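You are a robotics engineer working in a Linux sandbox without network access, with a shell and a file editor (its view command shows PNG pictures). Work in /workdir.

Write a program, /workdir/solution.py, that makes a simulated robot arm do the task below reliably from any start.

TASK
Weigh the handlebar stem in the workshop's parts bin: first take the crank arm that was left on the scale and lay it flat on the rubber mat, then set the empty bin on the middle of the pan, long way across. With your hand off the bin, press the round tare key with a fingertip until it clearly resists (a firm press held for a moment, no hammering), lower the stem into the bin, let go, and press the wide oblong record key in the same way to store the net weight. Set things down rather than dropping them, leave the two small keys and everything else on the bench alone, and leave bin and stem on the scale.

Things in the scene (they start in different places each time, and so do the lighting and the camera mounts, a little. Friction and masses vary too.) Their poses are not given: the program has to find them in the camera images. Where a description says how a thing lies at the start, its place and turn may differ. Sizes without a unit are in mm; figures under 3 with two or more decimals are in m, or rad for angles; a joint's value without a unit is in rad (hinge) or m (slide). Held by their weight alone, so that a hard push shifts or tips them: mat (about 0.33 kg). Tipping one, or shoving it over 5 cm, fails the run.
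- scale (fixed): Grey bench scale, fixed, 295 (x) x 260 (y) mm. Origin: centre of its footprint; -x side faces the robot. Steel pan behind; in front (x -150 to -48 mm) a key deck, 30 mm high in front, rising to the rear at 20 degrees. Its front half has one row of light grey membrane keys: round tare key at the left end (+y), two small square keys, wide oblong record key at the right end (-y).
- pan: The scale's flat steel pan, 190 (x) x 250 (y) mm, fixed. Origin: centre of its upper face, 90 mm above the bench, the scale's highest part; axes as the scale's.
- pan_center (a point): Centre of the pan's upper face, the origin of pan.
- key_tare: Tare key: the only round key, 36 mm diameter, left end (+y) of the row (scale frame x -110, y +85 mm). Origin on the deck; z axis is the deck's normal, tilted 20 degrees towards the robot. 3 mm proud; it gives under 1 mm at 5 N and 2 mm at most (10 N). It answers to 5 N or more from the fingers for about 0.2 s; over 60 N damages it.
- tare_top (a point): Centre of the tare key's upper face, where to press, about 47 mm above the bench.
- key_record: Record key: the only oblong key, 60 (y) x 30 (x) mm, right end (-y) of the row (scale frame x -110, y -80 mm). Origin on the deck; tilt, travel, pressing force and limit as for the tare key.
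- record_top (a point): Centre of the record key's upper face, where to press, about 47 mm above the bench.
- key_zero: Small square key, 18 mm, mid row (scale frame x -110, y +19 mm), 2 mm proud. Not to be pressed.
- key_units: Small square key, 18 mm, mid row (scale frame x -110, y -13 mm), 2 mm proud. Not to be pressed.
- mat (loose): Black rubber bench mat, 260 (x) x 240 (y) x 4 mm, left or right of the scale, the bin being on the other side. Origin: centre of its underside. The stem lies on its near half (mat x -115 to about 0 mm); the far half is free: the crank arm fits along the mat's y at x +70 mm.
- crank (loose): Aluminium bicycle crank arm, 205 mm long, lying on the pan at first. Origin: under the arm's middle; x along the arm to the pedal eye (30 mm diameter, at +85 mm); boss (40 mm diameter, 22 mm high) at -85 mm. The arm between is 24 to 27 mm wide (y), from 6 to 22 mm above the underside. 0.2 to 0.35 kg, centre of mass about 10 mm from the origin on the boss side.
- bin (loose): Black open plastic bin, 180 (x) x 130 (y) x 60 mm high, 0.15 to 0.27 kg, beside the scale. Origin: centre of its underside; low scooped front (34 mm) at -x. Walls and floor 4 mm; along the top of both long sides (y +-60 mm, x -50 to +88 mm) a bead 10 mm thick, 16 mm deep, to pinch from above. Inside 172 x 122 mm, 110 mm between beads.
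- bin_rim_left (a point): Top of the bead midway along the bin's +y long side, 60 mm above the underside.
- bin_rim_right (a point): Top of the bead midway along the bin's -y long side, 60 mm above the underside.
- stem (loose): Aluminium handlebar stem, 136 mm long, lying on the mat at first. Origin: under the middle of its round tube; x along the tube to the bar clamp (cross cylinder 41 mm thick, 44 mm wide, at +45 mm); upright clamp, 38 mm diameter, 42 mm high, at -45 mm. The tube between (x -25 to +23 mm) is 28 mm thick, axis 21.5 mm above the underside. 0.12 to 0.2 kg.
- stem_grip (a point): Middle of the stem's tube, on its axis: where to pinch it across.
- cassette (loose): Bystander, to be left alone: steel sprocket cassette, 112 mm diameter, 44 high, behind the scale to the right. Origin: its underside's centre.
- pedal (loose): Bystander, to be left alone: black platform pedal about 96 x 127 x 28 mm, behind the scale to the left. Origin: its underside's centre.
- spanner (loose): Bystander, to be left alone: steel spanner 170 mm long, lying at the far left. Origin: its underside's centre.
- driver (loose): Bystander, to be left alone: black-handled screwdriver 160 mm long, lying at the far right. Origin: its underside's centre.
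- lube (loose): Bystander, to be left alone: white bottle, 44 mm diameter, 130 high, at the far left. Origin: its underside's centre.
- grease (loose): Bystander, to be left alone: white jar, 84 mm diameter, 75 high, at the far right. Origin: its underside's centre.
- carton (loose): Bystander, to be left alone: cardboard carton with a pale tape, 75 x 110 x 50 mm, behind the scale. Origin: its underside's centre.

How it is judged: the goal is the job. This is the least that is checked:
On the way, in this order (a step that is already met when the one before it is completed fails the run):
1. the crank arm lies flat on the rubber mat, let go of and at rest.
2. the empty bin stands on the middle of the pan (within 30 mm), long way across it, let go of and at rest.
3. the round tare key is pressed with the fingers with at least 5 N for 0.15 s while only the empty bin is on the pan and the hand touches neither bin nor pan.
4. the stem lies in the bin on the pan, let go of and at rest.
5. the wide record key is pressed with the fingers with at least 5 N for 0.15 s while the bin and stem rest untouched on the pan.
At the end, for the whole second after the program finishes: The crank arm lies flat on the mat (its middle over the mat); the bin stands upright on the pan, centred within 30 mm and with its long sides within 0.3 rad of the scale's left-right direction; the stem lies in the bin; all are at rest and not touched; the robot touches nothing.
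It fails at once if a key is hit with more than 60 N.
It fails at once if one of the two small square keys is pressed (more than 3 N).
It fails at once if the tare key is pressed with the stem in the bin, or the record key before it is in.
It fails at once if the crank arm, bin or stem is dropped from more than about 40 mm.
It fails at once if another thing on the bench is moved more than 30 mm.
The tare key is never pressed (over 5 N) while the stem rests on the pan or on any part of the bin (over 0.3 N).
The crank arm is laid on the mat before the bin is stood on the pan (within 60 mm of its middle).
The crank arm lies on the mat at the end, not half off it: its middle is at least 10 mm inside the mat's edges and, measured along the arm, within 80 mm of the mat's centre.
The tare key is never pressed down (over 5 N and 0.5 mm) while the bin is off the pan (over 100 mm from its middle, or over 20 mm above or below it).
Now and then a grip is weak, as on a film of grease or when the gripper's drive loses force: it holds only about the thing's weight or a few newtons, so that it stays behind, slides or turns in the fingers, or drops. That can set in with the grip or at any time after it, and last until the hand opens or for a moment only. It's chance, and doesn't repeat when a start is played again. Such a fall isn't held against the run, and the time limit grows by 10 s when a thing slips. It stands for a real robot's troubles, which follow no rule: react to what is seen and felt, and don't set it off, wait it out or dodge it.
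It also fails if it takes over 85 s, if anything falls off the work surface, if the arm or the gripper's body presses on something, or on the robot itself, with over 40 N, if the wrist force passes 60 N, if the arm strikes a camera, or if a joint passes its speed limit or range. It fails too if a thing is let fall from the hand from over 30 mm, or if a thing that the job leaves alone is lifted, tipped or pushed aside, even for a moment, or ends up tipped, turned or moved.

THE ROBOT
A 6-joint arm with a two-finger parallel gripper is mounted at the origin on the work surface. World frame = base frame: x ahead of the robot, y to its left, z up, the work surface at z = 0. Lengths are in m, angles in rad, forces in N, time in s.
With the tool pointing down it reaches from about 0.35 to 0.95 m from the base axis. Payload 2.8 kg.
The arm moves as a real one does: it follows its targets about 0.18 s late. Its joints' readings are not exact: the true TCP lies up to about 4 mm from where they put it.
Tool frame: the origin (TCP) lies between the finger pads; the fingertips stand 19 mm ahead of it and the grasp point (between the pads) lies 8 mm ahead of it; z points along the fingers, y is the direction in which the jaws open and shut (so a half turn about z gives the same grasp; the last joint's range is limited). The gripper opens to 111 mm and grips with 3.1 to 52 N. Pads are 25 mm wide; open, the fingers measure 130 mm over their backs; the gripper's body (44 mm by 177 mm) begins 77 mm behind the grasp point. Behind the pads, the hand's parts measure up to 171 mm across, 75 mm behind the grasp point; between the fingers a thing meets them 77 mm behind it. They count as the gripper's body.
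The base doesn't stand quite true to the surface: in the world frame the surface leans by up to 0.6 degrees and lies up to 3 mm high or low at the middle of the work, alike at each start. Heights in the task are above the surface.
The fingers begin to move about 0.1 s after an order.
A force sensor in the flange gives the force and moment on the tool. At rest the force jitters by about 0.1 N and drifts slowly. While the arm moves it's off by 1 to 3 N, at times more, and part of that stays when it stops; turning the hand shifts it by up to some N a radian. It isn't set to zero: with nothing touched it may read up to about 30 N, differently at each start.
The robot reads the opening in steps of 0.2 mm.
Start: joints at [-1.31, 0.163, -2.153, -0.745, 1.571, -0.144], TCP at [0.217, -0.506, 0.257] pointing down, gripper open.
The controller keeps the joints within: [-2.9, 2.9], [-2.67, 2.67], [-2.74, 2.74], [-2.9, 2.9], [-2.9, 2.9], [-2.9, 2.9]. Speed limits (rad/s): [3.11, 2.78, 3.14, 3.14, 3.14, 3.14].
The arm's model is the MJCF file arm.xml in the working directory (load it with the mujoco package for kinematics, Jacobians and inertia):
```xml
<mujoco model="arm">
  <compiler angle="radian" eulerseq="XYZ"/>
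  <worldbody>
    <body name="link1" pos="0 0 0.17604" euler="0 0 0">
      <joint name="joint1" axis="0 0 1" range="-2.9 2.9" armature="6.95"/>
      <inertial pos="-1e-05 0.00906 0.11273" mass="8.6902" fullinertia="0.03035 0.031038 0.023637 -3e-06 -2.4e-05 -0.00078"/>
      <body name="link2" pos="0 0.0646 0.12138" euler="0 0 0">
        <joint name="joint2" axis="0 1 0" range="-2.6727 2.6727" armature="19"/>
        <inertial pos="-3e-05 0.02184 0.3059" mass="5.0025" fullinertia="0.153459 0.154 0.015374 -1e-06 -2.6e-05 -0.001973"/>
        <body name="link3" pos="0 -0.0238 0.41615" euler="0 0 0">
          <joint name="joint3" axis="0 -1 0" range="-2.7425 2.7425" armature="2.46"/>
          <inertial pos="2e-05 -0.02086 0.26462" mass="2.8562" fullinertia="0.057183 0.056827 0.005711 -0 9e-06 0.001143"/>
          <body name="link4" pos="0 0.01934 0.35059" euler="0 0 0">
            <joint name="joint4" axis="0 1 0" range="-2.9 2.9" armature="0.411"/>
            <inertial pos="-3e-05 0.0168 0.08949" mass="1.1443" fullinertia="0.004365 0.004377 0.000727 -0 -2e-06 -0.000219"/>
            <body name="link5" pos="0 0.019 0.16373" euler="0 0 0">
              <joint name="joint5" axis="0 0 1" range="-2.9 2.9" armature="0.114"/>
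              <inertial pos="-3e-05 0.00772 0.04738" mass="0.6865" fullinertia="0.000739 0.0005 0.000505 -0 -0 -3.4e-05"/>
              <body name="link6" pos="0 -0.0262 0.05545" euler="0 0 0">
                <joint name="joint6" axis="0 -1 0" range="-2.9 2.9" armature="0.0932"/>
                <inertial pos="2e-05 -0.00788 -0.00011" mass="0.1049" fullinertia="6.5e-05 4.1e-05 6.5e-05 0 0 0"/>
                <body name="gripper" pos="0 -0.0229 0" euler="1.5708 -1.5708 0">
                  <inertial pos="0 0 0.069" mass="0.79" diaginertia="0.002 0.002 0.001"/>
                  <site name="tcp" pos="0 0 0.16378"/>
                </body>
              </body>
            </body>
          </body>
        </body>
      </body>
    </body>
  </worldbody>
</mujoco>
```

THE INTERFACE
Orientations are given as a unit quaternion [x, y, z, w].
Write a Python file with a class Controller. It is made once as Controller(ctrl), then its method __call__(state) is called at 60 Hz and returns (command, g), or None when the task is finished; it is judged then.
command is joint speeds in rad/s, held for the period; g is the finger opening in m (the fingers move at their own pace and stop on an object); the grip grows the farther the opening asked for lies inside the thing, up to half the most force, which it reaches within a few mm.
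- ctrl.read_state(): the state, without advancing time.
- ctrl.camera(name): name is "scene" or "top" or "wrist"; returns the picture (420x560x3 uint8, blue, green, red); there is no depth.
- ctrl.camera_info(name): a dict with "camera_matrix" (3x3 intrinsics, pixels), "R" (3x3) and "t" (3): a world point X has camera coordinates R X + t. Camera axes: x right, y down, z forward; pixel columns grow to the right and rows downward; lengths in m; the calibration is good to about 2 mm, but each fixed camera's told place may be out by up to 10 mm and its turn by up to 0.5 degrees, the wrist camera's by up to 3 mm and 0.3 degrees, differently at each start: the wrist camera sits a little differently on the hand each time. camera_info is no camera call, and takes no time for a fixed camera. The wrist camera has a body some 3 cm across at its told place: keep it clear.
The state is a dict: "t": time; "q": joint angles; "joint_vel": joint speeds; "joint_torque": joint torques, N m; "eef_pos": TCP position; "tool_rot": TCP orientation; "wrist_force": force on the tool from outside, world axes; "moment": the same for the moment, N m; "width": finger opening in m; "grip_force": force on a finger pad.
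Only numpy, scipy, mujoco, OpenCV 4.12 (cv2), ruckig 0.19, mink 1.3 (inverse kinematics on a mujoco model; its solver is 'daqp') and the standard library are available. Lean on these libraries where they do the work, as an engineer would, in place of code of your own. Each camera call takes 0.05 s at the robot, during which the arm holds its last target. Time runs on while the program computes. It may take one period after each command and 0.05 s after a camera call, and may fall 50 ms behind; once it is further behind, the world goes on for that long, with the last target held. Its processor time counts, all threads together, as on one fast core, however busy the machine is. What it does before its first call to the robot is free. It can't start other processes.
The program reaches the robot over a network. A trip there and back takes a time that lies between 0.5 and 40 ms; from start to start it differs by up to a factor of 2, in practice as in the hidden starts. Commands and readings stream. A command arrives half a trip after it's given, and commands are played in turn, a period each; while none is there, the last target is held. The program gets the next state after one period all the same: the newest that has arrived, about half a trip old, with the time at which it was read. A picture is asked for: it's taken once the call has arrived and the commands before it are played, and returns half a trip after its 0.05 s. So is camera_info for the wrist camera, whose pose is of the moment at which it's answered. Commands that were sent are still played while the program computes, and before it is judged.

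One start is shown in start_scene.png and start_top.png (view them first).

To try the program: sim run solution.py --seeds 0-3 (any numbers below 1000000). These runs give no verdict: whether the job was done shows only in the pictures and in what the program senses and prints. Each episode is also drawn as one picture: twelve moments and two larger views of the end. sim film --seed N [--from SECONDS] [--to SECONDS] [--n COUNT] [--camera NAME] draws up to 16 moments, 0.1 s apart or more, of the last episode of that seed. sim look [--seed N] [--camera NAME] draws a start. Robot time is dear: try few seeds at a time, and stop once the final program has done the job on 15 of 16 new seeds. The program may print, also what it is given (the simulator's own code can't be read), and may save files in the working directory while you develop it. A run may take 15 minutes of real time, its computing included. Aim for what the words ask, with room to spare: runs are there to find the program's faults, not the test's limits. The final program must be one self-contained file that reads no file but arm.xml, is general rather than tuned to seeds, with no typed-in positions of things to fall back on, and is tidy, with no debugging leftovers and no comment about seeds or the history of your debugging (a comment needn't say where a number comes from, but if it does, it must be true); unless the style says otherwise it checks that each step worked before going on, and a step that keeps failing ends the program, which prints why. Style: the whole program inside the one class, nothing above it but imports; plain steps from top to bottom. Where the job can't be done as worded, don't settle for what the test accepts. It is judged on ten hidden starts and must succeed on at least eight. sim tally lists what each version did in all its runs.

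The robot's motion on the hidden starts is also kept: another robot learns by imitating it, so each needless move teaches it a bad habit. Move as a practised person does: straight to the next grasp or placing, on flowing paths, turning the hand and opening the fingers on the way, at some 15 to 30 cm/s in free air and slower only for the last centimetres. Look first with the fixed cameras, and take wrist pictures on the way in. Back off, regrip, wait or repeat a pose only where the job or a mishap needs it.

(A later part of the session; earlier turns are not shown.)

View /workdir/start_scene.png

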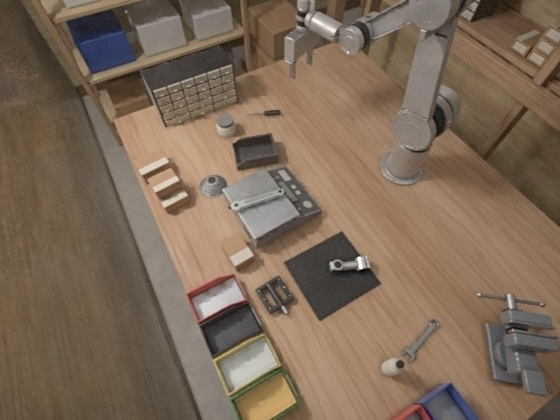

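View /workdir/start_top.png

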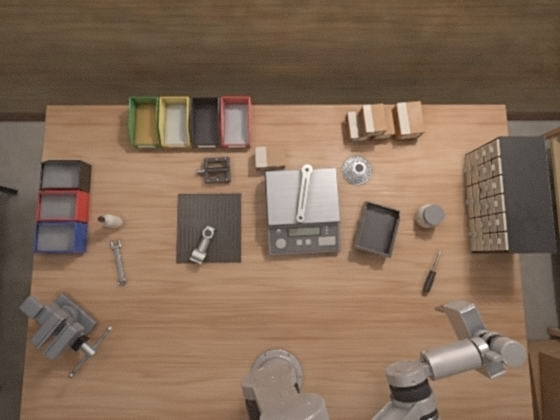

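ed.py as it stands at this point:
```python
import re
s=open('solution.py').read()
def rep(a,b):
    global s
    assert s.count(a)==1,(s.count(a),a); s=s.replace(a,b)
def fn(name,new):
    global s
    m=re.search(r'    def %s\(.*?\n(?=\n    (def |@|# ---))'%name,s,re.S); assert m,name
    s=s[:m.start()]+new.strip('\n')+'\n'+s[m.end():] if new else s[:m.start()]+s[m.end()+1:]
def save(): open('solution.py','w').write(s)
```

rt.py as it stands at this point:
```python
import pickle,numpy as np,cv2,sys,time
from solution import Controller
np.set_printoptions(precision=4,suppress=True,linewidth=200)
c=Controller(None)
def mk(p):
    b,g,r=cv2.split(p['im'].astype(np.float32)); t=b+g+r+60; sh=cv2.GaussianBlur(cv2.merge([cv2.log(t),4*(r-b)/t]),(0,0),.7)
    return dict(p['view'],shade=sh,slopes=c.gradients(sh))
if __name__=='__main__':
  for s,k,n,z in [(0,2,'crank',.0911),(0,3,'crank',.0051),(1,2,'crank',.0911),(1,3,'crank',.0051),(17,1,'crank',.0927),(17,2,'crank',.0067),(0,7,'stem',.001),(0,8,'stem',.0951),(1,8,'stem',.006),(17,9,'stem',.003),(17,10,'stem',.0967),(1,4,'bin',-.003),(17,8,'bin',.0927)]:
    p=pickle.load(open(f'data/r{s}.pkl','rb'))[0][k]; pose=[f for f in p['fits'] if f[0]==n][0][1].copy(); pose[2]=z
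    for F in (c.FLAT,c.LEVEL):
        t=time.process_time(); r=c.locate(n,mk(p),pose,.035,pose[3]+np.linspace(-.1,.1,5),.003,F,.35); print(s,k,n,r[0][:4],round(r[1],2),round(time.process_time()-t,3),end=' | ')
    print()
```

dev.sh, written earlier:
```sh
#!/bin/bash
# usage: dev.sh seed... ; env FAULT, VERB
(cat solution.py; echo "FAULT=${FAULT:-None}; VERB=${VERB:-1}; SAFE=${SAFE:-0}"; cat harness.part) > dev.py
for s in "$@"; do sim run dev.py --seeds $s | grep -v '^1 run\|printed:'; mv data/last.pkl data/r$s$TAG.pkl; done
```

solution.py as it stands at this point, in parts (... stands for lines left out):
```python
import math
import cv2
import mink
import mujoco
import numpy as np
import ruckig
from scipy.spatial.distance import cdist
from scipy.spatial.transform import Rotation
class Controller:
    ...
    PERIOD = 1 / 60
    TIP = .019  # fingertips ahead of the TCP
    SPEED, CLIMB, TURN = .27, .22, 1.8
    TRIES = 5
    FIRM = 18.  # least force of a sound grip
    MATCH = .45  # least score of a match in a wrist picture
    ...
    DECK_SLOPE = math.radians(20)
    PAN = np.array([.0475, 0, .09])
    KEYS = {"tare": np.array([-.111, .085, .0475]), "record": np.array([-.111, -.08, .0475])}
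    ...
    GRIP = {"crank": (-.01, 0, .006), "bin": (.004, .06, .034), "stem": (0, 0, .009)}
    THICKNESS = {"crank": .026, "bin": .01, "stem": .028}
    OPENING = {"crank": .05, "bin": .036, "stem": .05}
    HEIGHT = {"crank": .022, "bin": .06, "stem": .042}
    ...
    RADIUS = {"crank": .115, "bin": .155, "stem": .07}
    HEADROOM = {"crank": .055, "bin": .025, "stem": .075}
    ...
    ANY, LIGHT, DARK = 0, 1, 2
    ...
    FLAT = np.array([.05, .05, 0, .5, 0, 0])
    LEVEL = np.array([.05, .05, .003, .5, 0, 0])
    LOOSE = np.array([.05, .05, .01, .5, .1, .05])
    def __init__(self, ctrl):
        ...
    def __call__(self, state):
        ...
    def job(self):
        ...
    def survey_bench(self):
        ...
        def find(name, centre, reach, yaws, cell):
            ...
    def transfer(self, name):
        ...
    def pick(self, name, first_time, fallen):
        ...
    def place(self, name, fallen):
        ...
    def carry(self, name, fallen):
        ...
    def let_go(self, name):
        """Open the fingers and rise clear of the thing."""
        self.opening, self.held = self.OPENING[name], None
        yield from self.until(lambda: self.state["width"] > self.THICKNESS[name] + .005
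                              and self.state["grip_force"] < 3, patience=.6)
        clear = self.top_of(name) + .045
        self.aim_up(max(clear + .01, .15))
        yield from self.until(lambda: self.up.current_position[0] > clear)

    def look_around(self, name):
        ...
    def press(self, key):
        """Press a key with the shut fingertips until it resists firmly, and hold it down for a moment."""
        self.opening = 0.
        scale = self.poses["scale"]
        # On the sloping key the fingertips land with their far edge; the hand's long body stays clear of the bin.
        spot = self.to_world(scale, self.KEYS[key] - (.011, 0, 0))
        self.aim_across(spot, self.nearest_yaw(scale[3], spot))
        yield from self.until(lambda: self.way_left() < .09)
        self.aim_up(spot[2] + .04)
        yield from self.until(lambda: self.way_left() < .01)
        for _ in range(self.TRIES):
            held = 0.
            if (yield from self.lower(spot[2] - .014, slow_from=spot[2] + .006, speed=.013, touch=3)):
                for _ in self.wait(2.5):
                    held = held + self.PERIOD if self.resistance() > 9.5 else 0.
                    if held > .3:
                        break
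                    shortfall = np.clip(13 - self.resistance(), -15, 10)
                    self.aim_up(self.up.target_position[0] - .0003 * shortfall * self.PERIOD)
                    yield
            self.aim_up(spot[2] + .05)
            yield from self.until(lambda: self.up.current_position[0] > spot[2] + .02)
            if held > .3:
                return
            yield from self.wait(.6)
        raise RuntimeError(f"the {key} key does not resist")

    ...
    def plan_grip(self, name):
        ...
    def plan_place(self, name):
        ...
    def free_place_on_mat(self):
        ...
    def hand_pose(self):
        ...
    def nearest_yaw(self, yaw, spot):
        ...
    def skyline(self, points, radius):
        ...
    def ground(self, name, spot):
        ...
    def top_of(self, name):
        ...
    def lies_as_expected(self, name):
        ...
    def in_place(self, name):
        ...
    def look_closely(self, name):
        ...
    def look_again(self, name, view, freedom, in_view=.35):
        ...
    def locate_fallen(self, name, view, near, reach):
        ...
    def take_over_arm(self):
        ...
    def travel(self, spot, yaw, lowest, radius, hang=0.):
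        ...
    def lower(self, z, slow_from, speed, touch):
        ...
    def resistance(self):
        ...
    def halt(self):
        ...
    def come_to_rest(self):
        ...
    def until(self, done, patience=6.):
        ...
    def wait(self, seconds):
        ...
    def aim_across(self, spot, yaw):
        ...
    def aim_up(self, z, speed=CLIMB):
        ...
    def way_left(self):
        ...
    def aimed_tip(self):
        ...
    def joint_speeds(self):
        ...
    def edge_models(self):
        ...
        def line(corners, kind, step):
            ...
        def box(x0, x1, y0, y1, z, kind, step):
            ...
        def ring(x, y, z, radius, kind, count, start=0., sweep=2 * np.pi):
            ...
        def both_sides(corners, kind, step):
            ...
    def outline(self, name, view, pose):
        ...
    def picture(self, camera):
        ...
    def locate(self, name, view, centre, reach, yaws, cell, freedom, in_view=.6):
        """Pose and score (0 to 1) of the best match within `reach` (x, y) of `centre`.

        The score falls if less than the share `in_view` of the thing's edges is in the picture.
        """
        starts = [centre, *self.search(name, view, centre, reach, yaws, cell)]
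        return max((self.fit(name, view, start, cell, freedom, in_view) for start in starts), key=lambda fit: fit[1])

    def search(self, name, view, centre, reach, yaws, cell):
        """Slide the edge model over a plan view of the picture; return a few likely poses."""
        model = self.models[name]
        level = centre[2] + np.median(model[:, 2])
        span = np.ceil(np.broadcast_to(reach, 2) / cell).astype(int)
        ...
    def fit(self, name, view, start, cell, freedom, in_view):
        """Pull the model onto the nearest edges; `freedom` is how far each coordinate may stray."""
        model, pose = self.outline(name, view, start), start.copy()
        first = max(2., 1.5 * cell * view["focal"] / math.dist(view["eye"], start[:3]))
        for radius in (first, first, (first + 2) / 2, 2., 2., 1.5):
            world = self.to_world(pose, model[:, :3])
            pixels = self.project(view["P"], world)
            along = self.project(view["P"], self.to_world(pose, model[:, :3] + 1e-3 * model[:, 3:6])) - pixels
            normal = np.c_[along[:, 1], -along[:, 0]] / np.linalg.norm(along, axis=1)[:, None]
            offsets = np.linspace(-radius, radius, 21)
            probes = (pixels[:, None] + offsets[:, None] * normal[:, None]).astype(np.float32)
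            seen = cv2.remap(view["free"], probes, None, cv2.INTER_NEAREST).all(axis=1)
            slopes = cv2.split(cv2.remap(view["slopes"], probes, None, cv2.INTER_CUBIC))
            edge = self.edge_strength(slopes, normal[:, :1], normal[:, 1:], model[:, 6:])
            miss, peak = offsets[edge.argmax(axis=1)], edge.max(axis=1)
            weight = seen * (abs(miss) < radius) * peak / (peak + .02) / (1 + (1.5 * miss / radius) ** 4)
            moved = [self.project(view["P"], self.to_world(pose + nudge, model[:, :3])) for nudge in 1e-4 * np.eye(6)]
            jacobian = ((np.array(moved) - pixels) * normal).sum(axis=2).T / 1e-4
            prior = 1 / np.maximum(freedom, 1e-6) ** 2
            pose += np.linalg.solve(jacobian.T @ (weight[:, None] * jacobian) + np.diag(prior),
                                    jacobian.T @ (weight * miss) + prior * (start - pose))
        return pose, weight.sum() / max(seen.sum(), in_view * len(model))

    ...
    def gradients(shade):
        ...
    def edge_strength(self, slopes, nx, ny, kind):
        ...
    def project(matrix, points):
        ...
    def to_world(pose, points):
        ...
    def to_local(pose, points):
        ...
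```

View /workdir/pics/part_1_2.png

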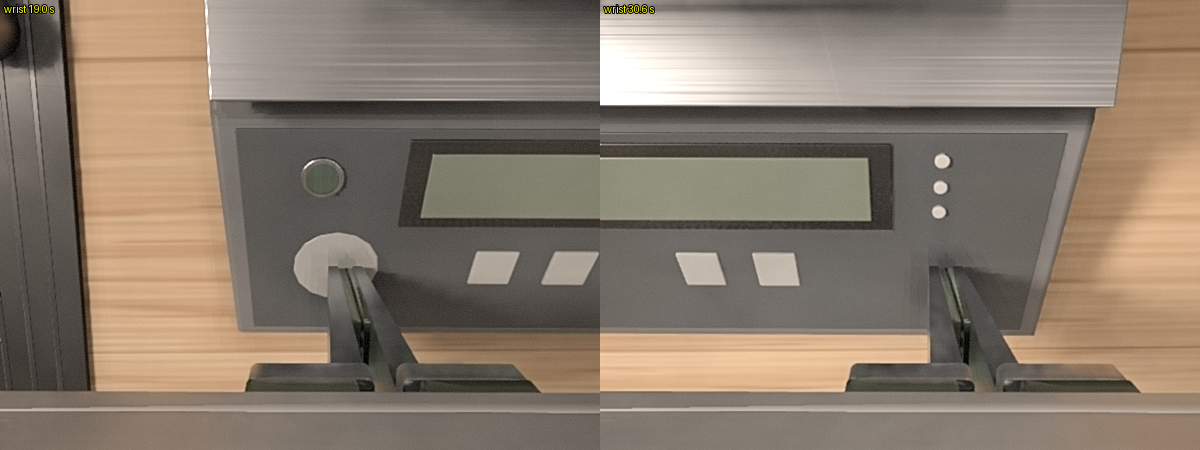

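```bash
cd /workdir; python - <<'E'
from ed import *
rep("self.resistance() > 9.5","self.resistance() > 10.5"); rep("np.clip(13 - ","np.clip(15 - ")
rep("max(clear + .01, .15)","max(clear + .02, .15)")
save()
E
export VERB=1; f(){ TAG=f FAULT="$2" ./dev.sh $1 | grep -v ' top [a-z]* .*) *$\|0.00 top'; }; f 3 "(1,1.0)"; f 4 "(2,1.3)"; f 5 "(3,1.55)"
```

```text
seed 3: ran (14.69 s, 3.48 s of it while the program computed)
  peaks (forces smoothed over 0.04 s; joint_speed as a share of its limit): {'wrist_N': 3.81, 'joint_speed': 0.22}
      3.23 wrist scale [ 0.5953  0.0512  0.0018  6.2729 -0.     -0.    ] 0.82 d=[0.5 5.6 1.8]
      3.23 wrist crank [ 0.6455  0.058   0.0918  9.1973  0.     -0.    ] 0.78 d=[-0.5 -0.6 -0. ]
      4.53 lower -> False tip-z 3.5 w 0.0499
    6.6 s: the crank slipped out of the fingers.
      8.11 wrist mat [ 0.5342 -0.291   0.0031  0.022  -0.     -0.    ] 0.82 d=[-0.3  5.3  1.3]
      8.11 wrist stem [ 0.5509 -0.3     0.0058  2.2969 -0.     -0.    ] 0.64 d=[-2.9  8.2  0. ]
      8.11 wrist crank [ 0.4824 -0.1714  0.002   2.7383 -0.      0.    ] 0.29 d=[-24.9  19.6  -0. ]
      8.11 wrist crank [ 0.4696 -0.1948  0.092   5.9096  0.     -0.    ] 0.32 d=[-37.8  -3.8   0. ]
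      8.11 wrist crank [ 0.4841 -0.1746  0.0042  5.8547 -0.1588 -0.1151] 0.37 d=[-23.2  16.4 -15.8]
      8.11 wrist crank [ 0.4807 -0.1738  0.007   2.7031  0.1464  0.0903] 0.33 d=[-26.6  17.2 -13. ]
      8.11 wrist crank [ 0.4858 -0.1848  0.0331  5.7585 -0.4536 -0.1138] 0.30 d=[-21.6   6.2 -16.9]
      8.11 wrist crank [ 0.4888 -0.1845  0.0417  2.6617  0.4456  0.0336] 0.28 d=[-18.6   6.5  -8.3]
      8.11 wrist crank [ 0.4706 -0.2031  0.1147  2.8772 -0.4356  0.0281] 0.32 d=[-36.8 -12.1  -5.3]
      8.11 wrist crank [ 0.4672 -0.1984  0.1004  6.0226  0.3772 -0.1155] 0.32 d=[-40.1  -7.4 -19.6]
      8.11 scene crank [ 0.4868 -0.1601  0.002   2.6863  0.     -0.    ] 0.44 d=[-20.6  30.9  -0. ]
      8.11 scene crank [ 0.545   0.1022  0.092   1.5259 -0.      0.    ] 0.41 d=[ 37.7 293.2   0. ]
      8.11 scene crank [ 0.4877 -0.1429  0.0185  2.4192 -0.2093 -0.0134] 0.44 d=[-19.6  48.1  -1.5]
      8.11 scene crank [ 0.4941 -0.1479  0.0204  2.8693  0.2203  0.0017] 0.49 d=[-13.3  43.1   0.4]
      8.11 scene crank [ 0.5841 -0.2516  0.0494  1.9396 -0.4425 -0.0439] 0.49 d=[ 76.8 -60.7  -0.6]
      8.11 scene crank [ 0.5858 -0.2543  0.0497  5.0314  0.4597  0.0367] 0.46 d=[ 78.4 -63.3  -0.3]
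      8.11 scene crank [ 0.5545  0.0983  0.1228  1.3819 -0.4891  0.0203] 0.50 d=[ 47.1 289.3   2.8]
      8.11 scene crank [ 0.5355 -0.0866  0.1189  3.0961  0.4864 -0.0112] 0.52 d=[ 28.2 104.4  -1.1]
      10.12 wrist mat [ 0.5335 -0.2915  0.0028  0.0207  0.     -0.    ] 0.83 d=[-0.7 -0.5 -0.2]
      10.12 wrist stem [ 0.552  -0.3029  0.0058  2.3024 -0.     -0.    ] 0.56 d=[ 1.1 -2.9  0. ]
      10.12 wrist crank [ 0.4795 -0.1559  0.002   2.7467 -0.     -0.    ] 0.34 d=[-6.2  3.6  0. ]
      10.12 wrist crank [ 0.4648 -0.183   0.092   2.7261  0.      0.    ] 0.32 d=[-20.8 -23.5  -0. ]
      10.12 wrist crank [ 0.4811 -0.1784  0.0293  5.7463 -0.2898  0.0121] 0.25 d=[ -4.5 -18.9   9.3]
      10.12 wrist crank [ 0.4842 -0.1745  0.0109  5.8415  0.2543 -0.0006] 0.24 d=[ -1.5 -15.   -9.1]
      10.12 wrist crank [ 0.477  -0.1816  0.0561  5.789  -0.5434  0.0444] 0.32 d=[ -8.6 -22.1   6.1]
      10.12 wrist crank [ 0.4867 -0.1841  0.0404  2.6481  0.4695  0.0206] 0.26 d=[  1.1 -24.5  -9.6]
      10.12 wrist crank [ 0.5006 -0.2037  0.1207  5.7108 -0.4841  0.0389] 0.27 d=[ 14.9 -44.1   0.7]
      10.12 wrist crank [ 0.4726 -0.1885  0.0975  2.6738  0.3654  0.0445] 0.23 d=[-13.1 -29.  -22.5]
      10.12 top crank [ 0.5408  0.071   0.002   1.5096  0.     -0.    ] 0.39 d=[ 33.5 262.   -0. ]
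      10.12 top crank [ 0.4984 -0.2969  0.092   2.7311 -0.     -0.    ] 0.39 d=[  -8.9 -105.9   -0. ]
      10.12 top crank [ 0.541   0.0741  0.0196  1.5026 -0.1881  0.0011] 0.36 d=[ 33.6 265.1  -0.4]
      10.12 top crank [0.5386 0.016  0.017  4.7642 0.287  0.0049] 0.38 d=[ 31.2 207.   -3. ]
      10.12 top crank [ 0.5374  0.0655  0.0481  1.5579 -0.6426 -0.0022] 0.36 d=[ 30.  256.5  -1.9]
      10.12 top crank [ 0.5364  0.0907  0.0475  4.7988  0.6084 -0.0005] 0.37 d=[ 29.1 281.7  -2.5]
      10.12 top crank [ 0.53    0.0037  0.1185  4.7011 -0.4675 -0.0057] 0.34 d=[ 22.7 194.7  -1.5]
      10.12 top crank [ 0.5023 -0.2922  0.1218  2.829   0.4195  0.0081] 0.41 d=[  -5.  -101.2    1.8]
      12.78 wrist mat [ 0.5182 -0.2453  0.0028  6.287   0.     -0.    ] 0.07 d=[-15.3  46.2  -0. ]
      12.78 wrist stem [ 0.552  -0.3029  0.0058  2.3024 -0.     -0.    ] 0.00 d=[0. 0. 0.]
      12.78 wrist crank [ 0.534   0.0737  0.002   4.708  -0.     -0.    ] 0.39 d=[-6.7  2.5 -0. ]
      12.78 wrist crank [ 0.4724  0.0303  0.092   4.6667 -0.     -0.    ] 0.21 d=[-68.3 -40.9  -0. ]
      12.78 wrist crank [ 0.5345  0.0943  0.0135  4.7102 -0.1431 -0.0025] 0.37 d=[-6.2 23.2 -6.5]
      12.78 wrist crank [0.5342 0.0939 0.004  4.7051 0.3142 0.0019] 0.38 d=[ -6.5  22.7 -16. ]
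      12.78 wrist crank [ 0.5341  0.0719  0.0383  1.5434 -0.4282  0.04  ] 0.33 d=[ -6.6   0.7 -11.7]
      12.78 wrist crank [ 0.5333  0.0208  0.0268  4.7071  0.4478 -0.0247] 0.34 d=[ -7.4 -50.3 -23.2]
      12.78 wrist crank [ 0.5334  0.0354  0.1127  1.5419 -0.3259  0.0913] 0.27 d=[ -7.3 -35.8  -7.3]
      12.78 wrist crank [ 0.4766  0.0122  0.1042  1.5734  0.3711 -0.0375] 0.22 d=[-64.1 -58.9 -15.8]
    Gave up: the crank is lost from sight, or lies so that it cannot be taken
seed 3 drawn, picture: /workdir/pics/film_38_3.png
seed 4: stopped at 22.52 s: the force at the wrist passed 60 N (22.52 s, 2.62 s of it while the program computed)
  peaks (forces smoothed over 0.04 s; joint_speed as a share of its limit): {'wrist_N': 66.33, 'joint_speed': 0.56}
      2.85 wrist scale [ 0.574  -0.0814 -0.0004  6.2749  0.      0.    ] 0.66 d=[ 7.8 -7.3 -0.4]
      2.85 wrist crank [ 0.6306 -0.0668  0.0896  3.6     0.     -0.    ] 0.70 d=[-1.2  1.  -0. ]
      4.14 lower -> False tip-z 3.9 w 0.0499
      7.44 lower -> True tip-z 11.9 w 0.0256
      8.06 wrist crank [ 0.5323  0.1824  0.0031  3.0658  0.     -0.    ] 0.82 d=[ 2.1 -0.6 -0.5]
      10.41 wrist bin [ 0.4148 -0.4048 -0.0021  2.8806  0.      0.    ] 0.54 d=[-11.4 -10.1  -1.8]
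      11.68 lower -> False tip-z 3.8 w 0.0359
    14.1 s: the bin slipped out of the fingers.
      15.71 wrist mat [ 0.5383  0.2325 -0.0004  6.2089  0.     -0.    ] 0.00 d=[0. 0. 0.]
      15.71 wrist bin [ 0.5909 -0.2678  0.002  -0.0107 -0.     -0.    ] 0.39 d=[  20.1 -107.6   -0. ]
      15.71 wrist bin [ 0.6009 -0.2691  0.092  -0.0092  0.     -0.    ] 0.35 d=[  30.2 -109.     0. ]
      15.71 wrist bin [ 0.6374 -0.144   0.0112  3.1335 -0.0518 -0.0021] 0.35 d=[66.7 16.1 -8.8]
      15.71 wrist bin [ 0.6124 -0.2677  0.0144  3.1295  0.2509 -0.0091] 0.41 d=[  41.7 -107.5   -5.6]
      15.71 wrist bin [ 0.4774 -0.2573  0.0373  5.524  -0.462  -0.0156] 0.25 d=[-93.4 -97.1 -12.7]
      15.71 wrist bin [ 0.6188 -0.1448  0.0495 -0.0103  0.4771 -0.017 ] 0.32 d=[48.1 15.4 -0.5]
      15.71 wrist bin [ 0.5174 -0.2597  0.1171  4.5842 -0.5832  0.0192] 0.23 d=[-53.3 -99.5  -2.9]
      15.71 wrist bin [ 0.5323 -0.2642  0.1248  2.4816  0.5422 -0.031 ] 0.17 d=[ -38.5 -104.1    4.8]
      15.71 scene bin [ 0.9171  0.172   0.002   3.152   0.     -0.    ] 0.51 d=[346.4 332.2  -0. ]
      15.71 scene bin [ 0.3789 -0.5075  0.092   4.2906  0.     -0.    ] 0.45 d=[-191.8 -347.4    0. ]
      15.71 scene bin [ 0.9205  0.1765  0.0106  0.0954 -0.2324  0.0151] 0.51 d=[349.8 336.7  -9.4]
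      15.71 scene bin [0.9161 0.1763 0.012  0.0019 0.0867 0.0186] 0.50 d=[345.4 336.5  -8. ]
      15.71 scene bin [ 0.4669 -0.26    0.056   0.9082 -0.4778 -0.0772] 0.47 d=[-103.8  -99.9    6. ]
      15.71 scene bin [ 0.3823 -0.5043  0.0606  4.3269  0.5207  0.0387] 0.45 d=[-188.4 -344.2   10.6]
      15.71 scene bin [ 0.3856 -0.4989  0.1155  1.1215 -0.4282 -0.0329] 0.46 d=[-185.1 -338.8   -4.5]
      15.71 scene bin [ 0.3855 -0.5015  0.1223  4.2638  0.4197  0.0564] 0.52 d=[-185.2 -341.4    2.3]
      19.63 wrist mat [ 0.5395  0.2361 -0.0004  6.2042  0.     -0.    ] 0.30 d=[ 1.2  3.7 -0. ]
      19.63 wrist bin [0.928  0.2725 0.002  3.1671 0.     0.    ] 0.31 d=[ 10.9 101.3  -0. ]
      19.63 wrist bin [ 0.9138  0.1872  0.092   4.7248 -0.      0.    ] 0.43 d=[-3.3 16.  -0. ]
      19.63 wrist bin [ 0.9211  0.2664 -0.0074  0.0231  0.0228 -0.112 ] 0.63 d=[  4.   95.2 -27.4]
      19.63 wrist bin [ 0.9208  0.2661 -0.0077  0.0245  0.0404 -0.118 ] 0.68 d=[  3.7  95.  -27.7]
      19.63 wrist bin [ 0.932   0.1668  0.0459 -0.0056 -0.5043  0.0439] 0.41 d=[14.9 -4.4 -4.1]
      19.63 wrist bin [ 0.9377  0.2535  0.0476  3.132   0.5215 -0.0122] 0.34 d=[20.6 82.3 -2.4]
      19.63 wrist bin [ 0.8934  0.1609  0.1223  3.1809 -0.4381 -0.0123] 0.39 d=[-23.7 -10.2   2.3]
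      19.63 wrist bin [0.8788 0.1633 0.1229 0.0343 0.5389 0.0476] 0.34 d=[-38.3  -7.8   2.9]
    19.6 s: the bin is not in its place yet.
      22.48 lower -> True tip-z 50.2 w 0.0359
seed 4 drawn, picture: /workdir/pics/film_39_4.png
seed 5: ran (46.45 s, 2.19 s of it while the program computed)
  peaks (forces smoothed over 0.04 s; joint_speed as a share of its limit): {'wrist_N': 23.92, 'joint_speed': 0.62}
      3.19 wrist scale [ 0.5978  0.02   -0.0005 -0.012   0.     -0.    ] 0.82 d=[ 2.6 -3.5 -0.5]
      3.19 wrist crank [ 0.6599  0.0317  0.0895  3.0218  0.     -0.    ] 0.79 d=[0.5 1.9 0. ]
      4.48 lower -> False tip-z 3.6 w 0.0499
      7.93 lower -> True tip-z 17.4 w 0.0256
      8.57 wrist crank [ 0.5734 -0.3521  0.0096  1.5199  0.     -0.    ] 0.82 d=[-0.7 -0.8  6.1]
      11.48 wrist bin [ 0.4181  0.3755 -0.0063  2.7793  0.      0.    ] 0.47 d=[-2.3 14.7 -5.8]
      12.83 lower -> False tip-z 3.7 w 0.0359
      16.28 lower -> True tip-z 13.4 w 0.0096
      16.95 wrist bin [ 0.6451  0.0206  0.0883  1.5572  0.     -0.    ] 0.75 d=[-1.1  1.3 -1.2]
      19.59 lower -> True tip-z 14.4 w 0.0004
      22.39 wrist mat [ 0.4953 -0.3475  0.0006 -0.0414 -0.     -0.    ] 0.90 d=[-3.1 -0.1  1.1]
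      22.39 wrist stem [ 0.4779 -0.3202  0.0046  1.6185 -0.     -0.    ] 0.71 d=[-4.9  4.1  0. ]
      23.50 lower -> False tip-z 3.8 w 0.0499
    26.1 s: the stem slipped out of the fingers.
      27.65 wrist mat [ 0.4953 -0.3475  0.0006 -0.0414 -0.     -0.    ] 0.00 d=[0. 0. 0.]
      27.65 wrist bin [ 0.6444  0.0107  0.0895  1.6206  0.     -0.    ] 0.66 d=[-0.7 -9.9 -0. ]
      27.65 wrist stem [ 0.594  -0.0929  0.002   3.0719  0.      0.    ] 0.26 d=[ -49.  -101.2   -0. ]
      27.65 wrist stem [0.5538 0.0491 0.092  4.8124 0.     0.    ] 0.22 d=[-89.2  40.8   0. ]
      27.65 wrist stem [ 0.6008  0.1633  0.0201 -0.0209 -0.1567  0.0047] 0.43 d=[-42.2 155.    0.1]
      27.65 wrist stem [ 0.5478  0.0238  0.0258  1.742   0.2267 -0.0091] 0.24 d=[-95.2  15.5   5.8]
      27.65 wrist stem [ 0.5524  0.0359  0.0396  1.5393 -0.5634 -0.0581] 0.28 d=[-90.6  27.5 -10.4]
      27.65 wrist stem [ 0.608   0.1427  0.0518  3.1194  0.4629 -0.0047] 0.28 d=[-35.  134.4   1.8]
      27.65 wrist stem [ 0.5708  0.0147  0.1062  4.688  -0.3672 -0.0162] 0.31 d=[-72.2   6.3 -13.8]
      27.65 wrist stem [ 0.5738 -0.075   0.1055  1.8396  0.5928 -0.0086] 0.20 d=[-69.2 -83.3 -14.5]
      27.65 scene stem [ 0.5419 -0.0842  0.002   1.6484 -0.     -0.    ] 0.45 d=[-101.1  -92.5   -0. ]
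      27.65 scene stem [ 0.5696 -0.0285  0.092   1.6651 -0.     -0.    ] 0.40 d=[-73.4 -36.8  -0. ]
      27.65 scene stem [ 0.548  -0.0612  0.0189  4.7513 -0.2063  0.0378] 0.46 d=[-95.  -69.5  -1.1]
      27.65 scene stem [ 0.5486 -0.0648  0.0195  4.6337  0.1454  0.0247] 0.47 d=[-94.3 -73.2  -0.5]
      27.65 scene stem [ 0.5901 -0.3484  0.0517  1.5298 -0.4472  0.0148] 0.55 d=[ -52.9 -356.7    1.7]
      27.65 scene stem [ 0.559  -0.0694  0.0486  1.831   0.5033 -0.0115] 0.46 d=[-84.  -77.8  -1.4]
      27.65 scene stem [ 0.6092 -0.2897  0.1192  1.526  -0.478   0.0121] 0.51 d=[ -33.7 -298.    -0.8]
      27.65 scene stem [ 0.5812 -0.0251  0.117   1.8374  0.471  -0.0339] 0.43 d=[-61.8 -33.4  -3. ]
      30.50 wrist mat [ 0.4939 -0.3473  0.0003 -0.0418 -0.     -0.    ] 0.78 d=[-1.4  0.2 -0.3]
      30.50 wrist bin [ 0.6444  0.0107  0.0895  1.6206  0.     -0.    ] 0.00 d=[0. 0. 0.]
      30.50 wrist stem [ 0.6295 -0.2348  0.002   4.444  -0.      0.    ] 0.59 d=[ 39.4 113.6   0. ]
      30.50 wrist stem [ 0.5963 -0.3797  0.092   4.5192  0.     -0.    ] 0.24 d=[  6.2 -31.3   0. ]
      30.50 wrist stem [ 0.6299 -0.2371  0.0035  4.4501 -0.1707  0.0231] 0.70 d=[ 39.8 111.3 -16.5]
      30.50 wrist stem [ 0.6308 -0.2342  0.0066  4.4393  0.0637  0.0253] 0.55 d=[ 40.7 114.2 -13.4]
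      30.50 wrist stem [ 0.6249 -0.2578  0.0405  4.4329 -0.3638  0.0317] 0.44 d=[34.8 90.6 -9.5]
      30.50 wrist stem [ 0.6301 -0.238   0.0148  4.4402  0.0906  0.0256] 0.53 d=[ 40.  110.4 -35.2]
      30.50 wrist stem [ 0.5895 -0.2776  0.1138  3.7389 -0.3874  0.0083] 0.24 d=[-0.6 70.8 -6.2]
      30.50 wrist stem [ 0.6057 -0.2743  0.119   2.9034  0.4326  0.0323] 0.24 d=[15.6 74.1 -1. ]
    30.5 s: the stem is not in its place yet.
      34.90 lower -> False tip-z 3.5 w 0.0499
      39.52 lower -> True tip-z 9.7 w 0.0276
      40.25 wrist stem [ 0.6453  0.016   0.0899  4.7264 -0.     -0.    ] 0.34 d=[-0.3  5.4 -3.6]
      40.88 wrist mat [ 0.4939 -0.3473  0.0003 -0.0418 -0.     -0.    ] 0.00 d=[0. 0. 0.]
      40.88 wrist bin [ 0.6445  0.0101  0.0895  1.6199  0.     -0.    ] 0.66 d=[ 0.1 -0.6  0. ]
      40.88 wrist stem [ 0.6358  0.0478  0.002   4.6626  0.     -0.    ] 0.28 d=[-9.9 37.2  0. ]
      40.88 wrist stem [ 0.6439  0.0129  0.092   4.7609 -0.     -0.    ] 0.54 d=[-1.8  2.2 -0. ]
      40.88 wrist stem [ 0.6418  0.0265  0.0418  4.7904 -0.1789 -0.0189] 0.35 d=[-3.9 15.9 21.8]
      40.88 wrist stem [ 0.6415  0.0392  0.0524  4.7876  0.312  -0.0094] 0.56 d=[-4.2 28.5 32.4]
      40.88 wrist stem [ 0.6439  0.0158  0.0601  4.7782 -0.5426  0.0307] 0.39 d=[-1.8  5.2 10.1]
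      40.88 wrist stem [0.6439 0.0384 0.0554 4.7021 0.3293 0.0933] 0.38 d=[-1.8 27.7  5.4]
      40.88 wrist stem [ 0.6435  0.0118  0.0896  4.7686 -0.1182 -0.0061] 0.57 d=[ -2.1   1.1 -30.4]
      40.88 wrist stem [ 0.6427  0.0193  0.0898  4.7642  0.1568 -0.0263] 0.54 d=[ -2.9   8.7 -30.2]
      44.04 lower -> True tip-z 15.9 w 0.0004
    Done: the stem's net weight is recorded.
seed 5 drawn, picture: /workdir/pics/film_40_5.png
```

```bash
cd /workdir; python - <<'E'
import pickle,cv2,numpy as np
ims=[]
for s,ts in (('3f',(8.11,10.12)),('4f',(10.41,15.71,19.63)),('5f',(11.48,27.65,30.5,40.25))):
    for p in pickle.load(open(f'data/r{s}.pkl','rb'))[0]:
        if p['cam']=='wrist' and min(abs(p['st']['t']-np.array(ts)))<.02:
            im=p['im'].copy()
            if len(p['fits'])==1:
                for u in p['fits'][0][3]: cv2.circle(im,tuple(np.rint(u).astype(int).tolist()),1,(0,255,0),-1)
            ims.append(im)
cv2.imwrite('pics/m0.png',np.vstack([np.hstack(ims[i:i+3]) for i in (0,3,6)]))
E
```

View /workdir/pics/m0.png

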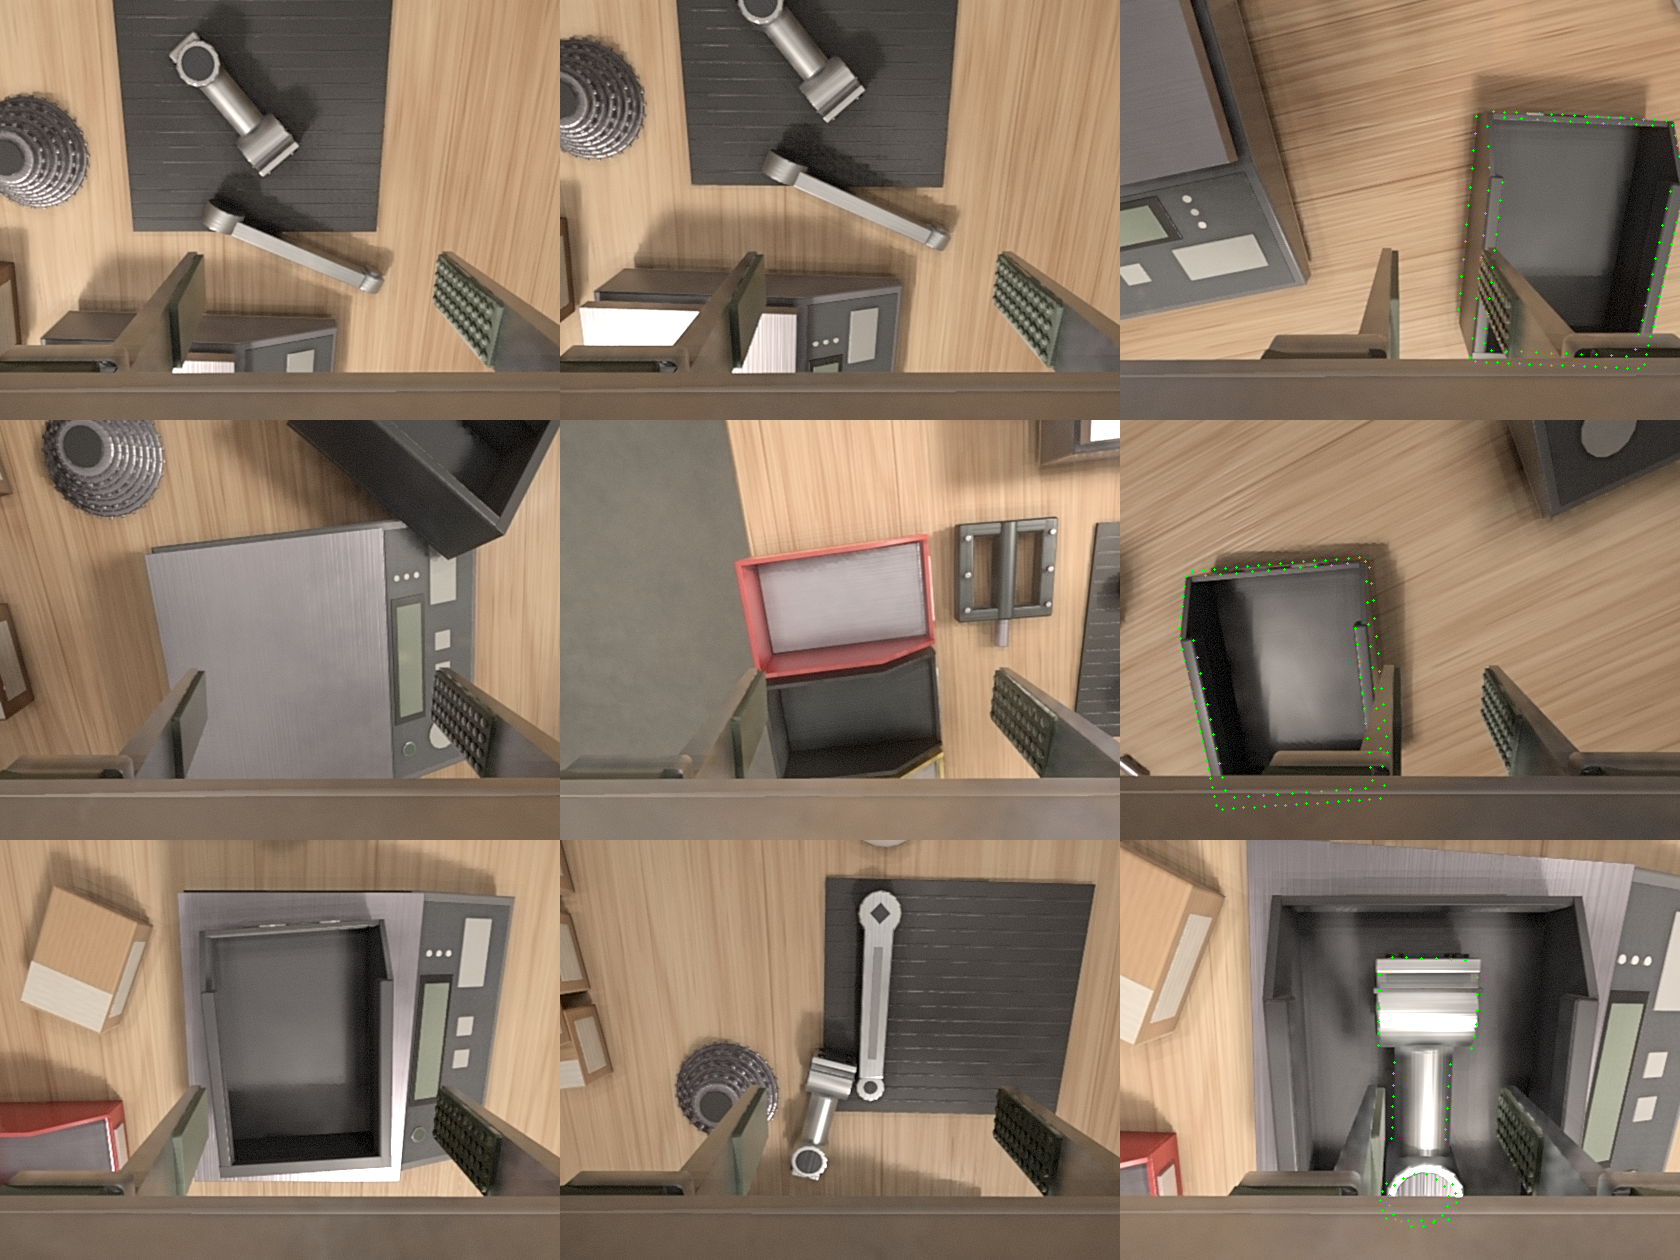

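```bash
cd /workdir; cat > rt2.py <<'E'
from rt import *
import glob
rng=np.random.default_rng(0)
for f in sorted(glob.glob('data/r*.pkl')):
  for p in pickle.load(open(f,'rb'))[0]:
    for ft in p['fits']:
      if p['cam']=='wrist' and len(ft)>4 and ft[0] in sys.argv[1:] and ft[4][1]<.05 and len(p['fits'])<3:
        v=mk(p); a=list(ft[4]); R=[]; t=time.process_time()
        for k in range(6):
            b=a[0].copy(); b[:4]+=(k>0)*rng.uniform(-1,1,4)*(.012,.012,.002,.03); R.append(c.locate(ft[0],v,b,*a[1:],**ft[5]))
        best=max(R,key=lambda r:r[1]); print(f[5:-4],p['st']['t'],ft[0],best[0][:3],'was %.2f'%ft[2],' '.join('%.2f/%.0f'%(q,1e3*np.linalg.norm(x[:3]-best[0][:3])) for x,q in R),'t %.3f'%((time.process_time()-t)/6))
E
export OMP_NUM_THREADS=1; python rt2.py bin; python - <<'E'
from ed import *
rep('''        first = max(2., 1.5 * cell * view["focal"] / math.dist(view["eye"], start[:3]))
        for radius in (first, first, (first + 2) / 2, 2., 2., 1.5):
''','''        pixels_per_metre = view["focal"] / math.dist(view["eye"], start[:3])
        wide, narrow = max(2., 1.5 * cell * pixels_per_metre), max(1.5, .0012 * pixels_per_metre)
        for radius in (wide, *np.linspace(wide, narrow, 4), narrow):
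''')
rep('''        starts = [centre, *self.search(name, view, centre, reach, yaws, cell)]
        return max((self.fit(name, view, start, cell, freedom, in_view) for start in starts), key=lambda fit: fit[1])
''','''        starts = [centre, *self.search(name, view, centre, reach, yaws, cell)]
        fits = [self.fit(name, view, start, cell, freedom, in_view) for start in starts]
        # Parallel edges can trap a fit one edge off, so try the best one's neighbours too.
        best, _ = max(fits, key=lambda fit: fit[1])
        for spot in self.to_world(best, .006 * np.array([(1, 0, 0), (-1, 0, 0), (0, 1, 0), (0, -1, 0)])):
            fits.append(self.fit(name, view, np.r_[spot[:2], best[2:]], cell, freedom, in_view))
        return max(fits, key=lambda fit: fit[1])
''')
save()
E
echo; python rt2.py bin stem
```

```text
r1 11.4333 bin [ 0.4256  0.4016 -0.0046] was 0.73 0.73/0 0.61/16 0.69/0 0.52/16 0.52/16 0.72/0 t 0.030
r1 16.6417 bin [0.6679 0.1089 0.0895] was 0.71 0.71/0 0.71/0 0.66/4 0.71/0 0.71/0 0.66/4 t 0.029
r17 10.675 bin [ 0.4867 -0.3441  0.002 ] was 0.70 0.67/0 0.67/0 0.65/1 0.65/0 0.65/0 0.67/0 t 0.029
r17 15.2167 bin [ 0.4867 -0.3437  0.002 ] was 0.73 0.72/0 0.72/0 0.72/0 0.72/0 0.72/0 0.72/0 t 0.029
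r17 19.9333 bin [ 0.487  -0.343   0.0027] was 0.79 0.71/0 0.72/0 0.71/0 0.72/0 0.72/0 0.72/0 t 0.028
r17 25.7833 bin [ 0.6034 -0.0257  0.0858] was 0.57 0.62/16 0.61/16 0.57/16 0.62/0 0.55/1 0.58/17 t 0.029
r2 10.5833 bin [ 0.4194 -0.3193 -0.0008] was 0.66 0.66/0 0.66/0 0.65/0 0.66/0 0.66/0 0.66/0 t 0.028
r2 15.725 bin [ 0.5808 -0.0727  0.0894] was 0.68 0.68/0 0.50/8 0.55/3 0.67/0 0.50/22 0.51/9 t 0.027
r21 11.4833 bin [ 0.3903 -0.2593  0.0004] was 0.78 0.78/0 0.78/0 0.78/0 0.79/0 0.79/0 0.78/0 t 0.026
r21 16.7583 bin [0.6181 0.0488 0.0908] was 0.68 0.68/0 0.60/3 0.63/3 0.67/0 0.65/0 0.66/0 t 0.028
r4f 10.4083 bin [ 0.414  -0.4048 -0.0024] was 0.54 0.54/1 0.63/0 0.66/0 0.63/1 0.52/1 0.57/4 t 0.031
r5f 11.4833 bin [ 0.4095  0.3692 -0.005 ] was 0.47 0.47/11 0.41/17 0.51/0 0.43/18 0.44/18 0.44/16 t 0.030
r5f 16.95 bin [0.6451 0.0206 0.0883] was 0.75 0.75/0 0.75/0 0.75/0 0.75/0 0.75/0 0.75/0 t 0.030

r1 11.4333 bin [ 0.4256  0.4016 -0.0046] was 0.73 0.73/0 0.63/17 0.68/1 0.63/17 0.64/17 0.72/0 t 0.040
r1 16.6417 bin [0.6679 0.1089 0.0896] was 0.71 0.76/0 0.76/0 0.76/0 0.76/0 0.76/0 0.76/0 t 0.040
r1 22.3167 stem [ 0.5433 -0.2603  0.007 ] was 0.59 0.60/1 0.59/1 0.58/2 0.58/2 0.58/2 0.60/0 t 0.032
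r1 27.925 stem [0.6684 0.1048 0.0981] was 0.53 0.54/10 0.44/8 0.55/0 0.55/10 0.55/10 0.54/10 t 0.032
r17 10.675 bin [ 0.4867 -0.344   0.0021] was 0.70 0.67/0 0.67/0 0.65/0 0.66/0 0.65/0 0.65/4 t 0.040
r17 15.2167 bin [ 0.4867 -0.3437  0.002 ] was 0.73 0.72/0 0.72/0 0.72/0 0.72/0 0.71/0 0.73/0 t 0.039
r17 19.9333 bin [ 0.487  -0.3432  0.0025] was 0.79 0.71/1 0.71/1 0.72/0 0.71/1 0.71/1 0.71/1 t 0.040
r17 25.7833 bin [ 0.5884 -0.0237  0.0826] was 0.57 0.64/1 0.66/5 0.62/6 0.69/0 0.62/7 0.62/10 t 0.040
r17 30.8667 stem [0.5232 0.3565 0.0048] was 0.65 0.67/2 0.68/0 0.68/1 0.69/0 0.65/3 0.65/4 t 0.031
r17 36.5333 stem [ 0.5967 -0.0291  0.098 ] was 0.68 0.81/0 0.81/0 0.81/0 0.81/0 0.81/0 0.82/0 t 0.033
r2 10.5833 bin [ 0.4194 -0.3193 -0.0009] was 0.66 0.66/0 0.65/0 0.66/0 0.66/0 0.66/0 0.66/0 t 0.040
r2 15.725 bin [ 0.5807 -0.0727  0.0893] was 0.68 0.71/0 0.52/22 0.53/8 0.57/5 0.70/0 0.61/3 t 0.039
r2 20.85 stem [0.4263 0.2977 0.0002] was 0.69 0.68/0 0.68/1 0.68/1 0.65/2 0.69/0 0.67/1 t 0.030
r2 27.4917 stem [ 0.5854 -0.0727  0.0937] was 0.68 0.73/0 0.73/0 0.74/0 0.73/0 0.73/0 0.72/0 t 0.032
r21 11.4833 bin [ 0.3903 -0.2593  0.0004] was 0.78 0.78/0 0.78/0 0.78/0 0.79/0 0.78/0 0.79/0 t 0.038
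r21 16.7583 bin [0.618  0.0488 0.0907] was 0.68 0.68/0 0.65/3 0.64/3 0.64/3 0.65/3 0.53/16 t 0.042
r21 22.075 stem [ 0.4564  0.4475 -0.0013] was 0.72 0.73/2 0.68/3 0.69/3 0.73/1 0.74/0 0.73/1 t 0.032
r21 27.8917 stem [0.6249 0.0486 0.0955] was 0.66 0.65/3 0.63/1 0.64/1 0.65/1 0.64/1 0.67/0 t 0.032
r4f 10.4083 bin [ 0.4138 -0.405  -0.0027] was 0.54 0.62/4 0.66/0 0.66/0 0.66/0 0.66/0 0.66/0 t 0.040
r5f 11.4833 bin [ 0.4148  0.3775 -0.0076] was 0.47 0.70/0 0.47/14 0.50/16 0.42/17 0.42/23 0.70/0 t 0.041
r5f 16.95 bin [0.645  0.0206 0.0884] was 0.75 0.80/0 0.80/0 0.79/0 0.80/0 0.80/0 0.80/0 t 0.040
r5f 22.3917 stem [ 0.4779 -0.3203  0.0046] was 0.71 0.73/0 0.73/0 0.71/1 0.73/0 0.69/1 0.73/0 t 0.031
r5f 40.25 stem [0.6451 0.016  0.0892] was 0.34 0.46/0 0.47/0 0.47/0 0.46/0 0.48/0 0.48/0 t 0.033
```

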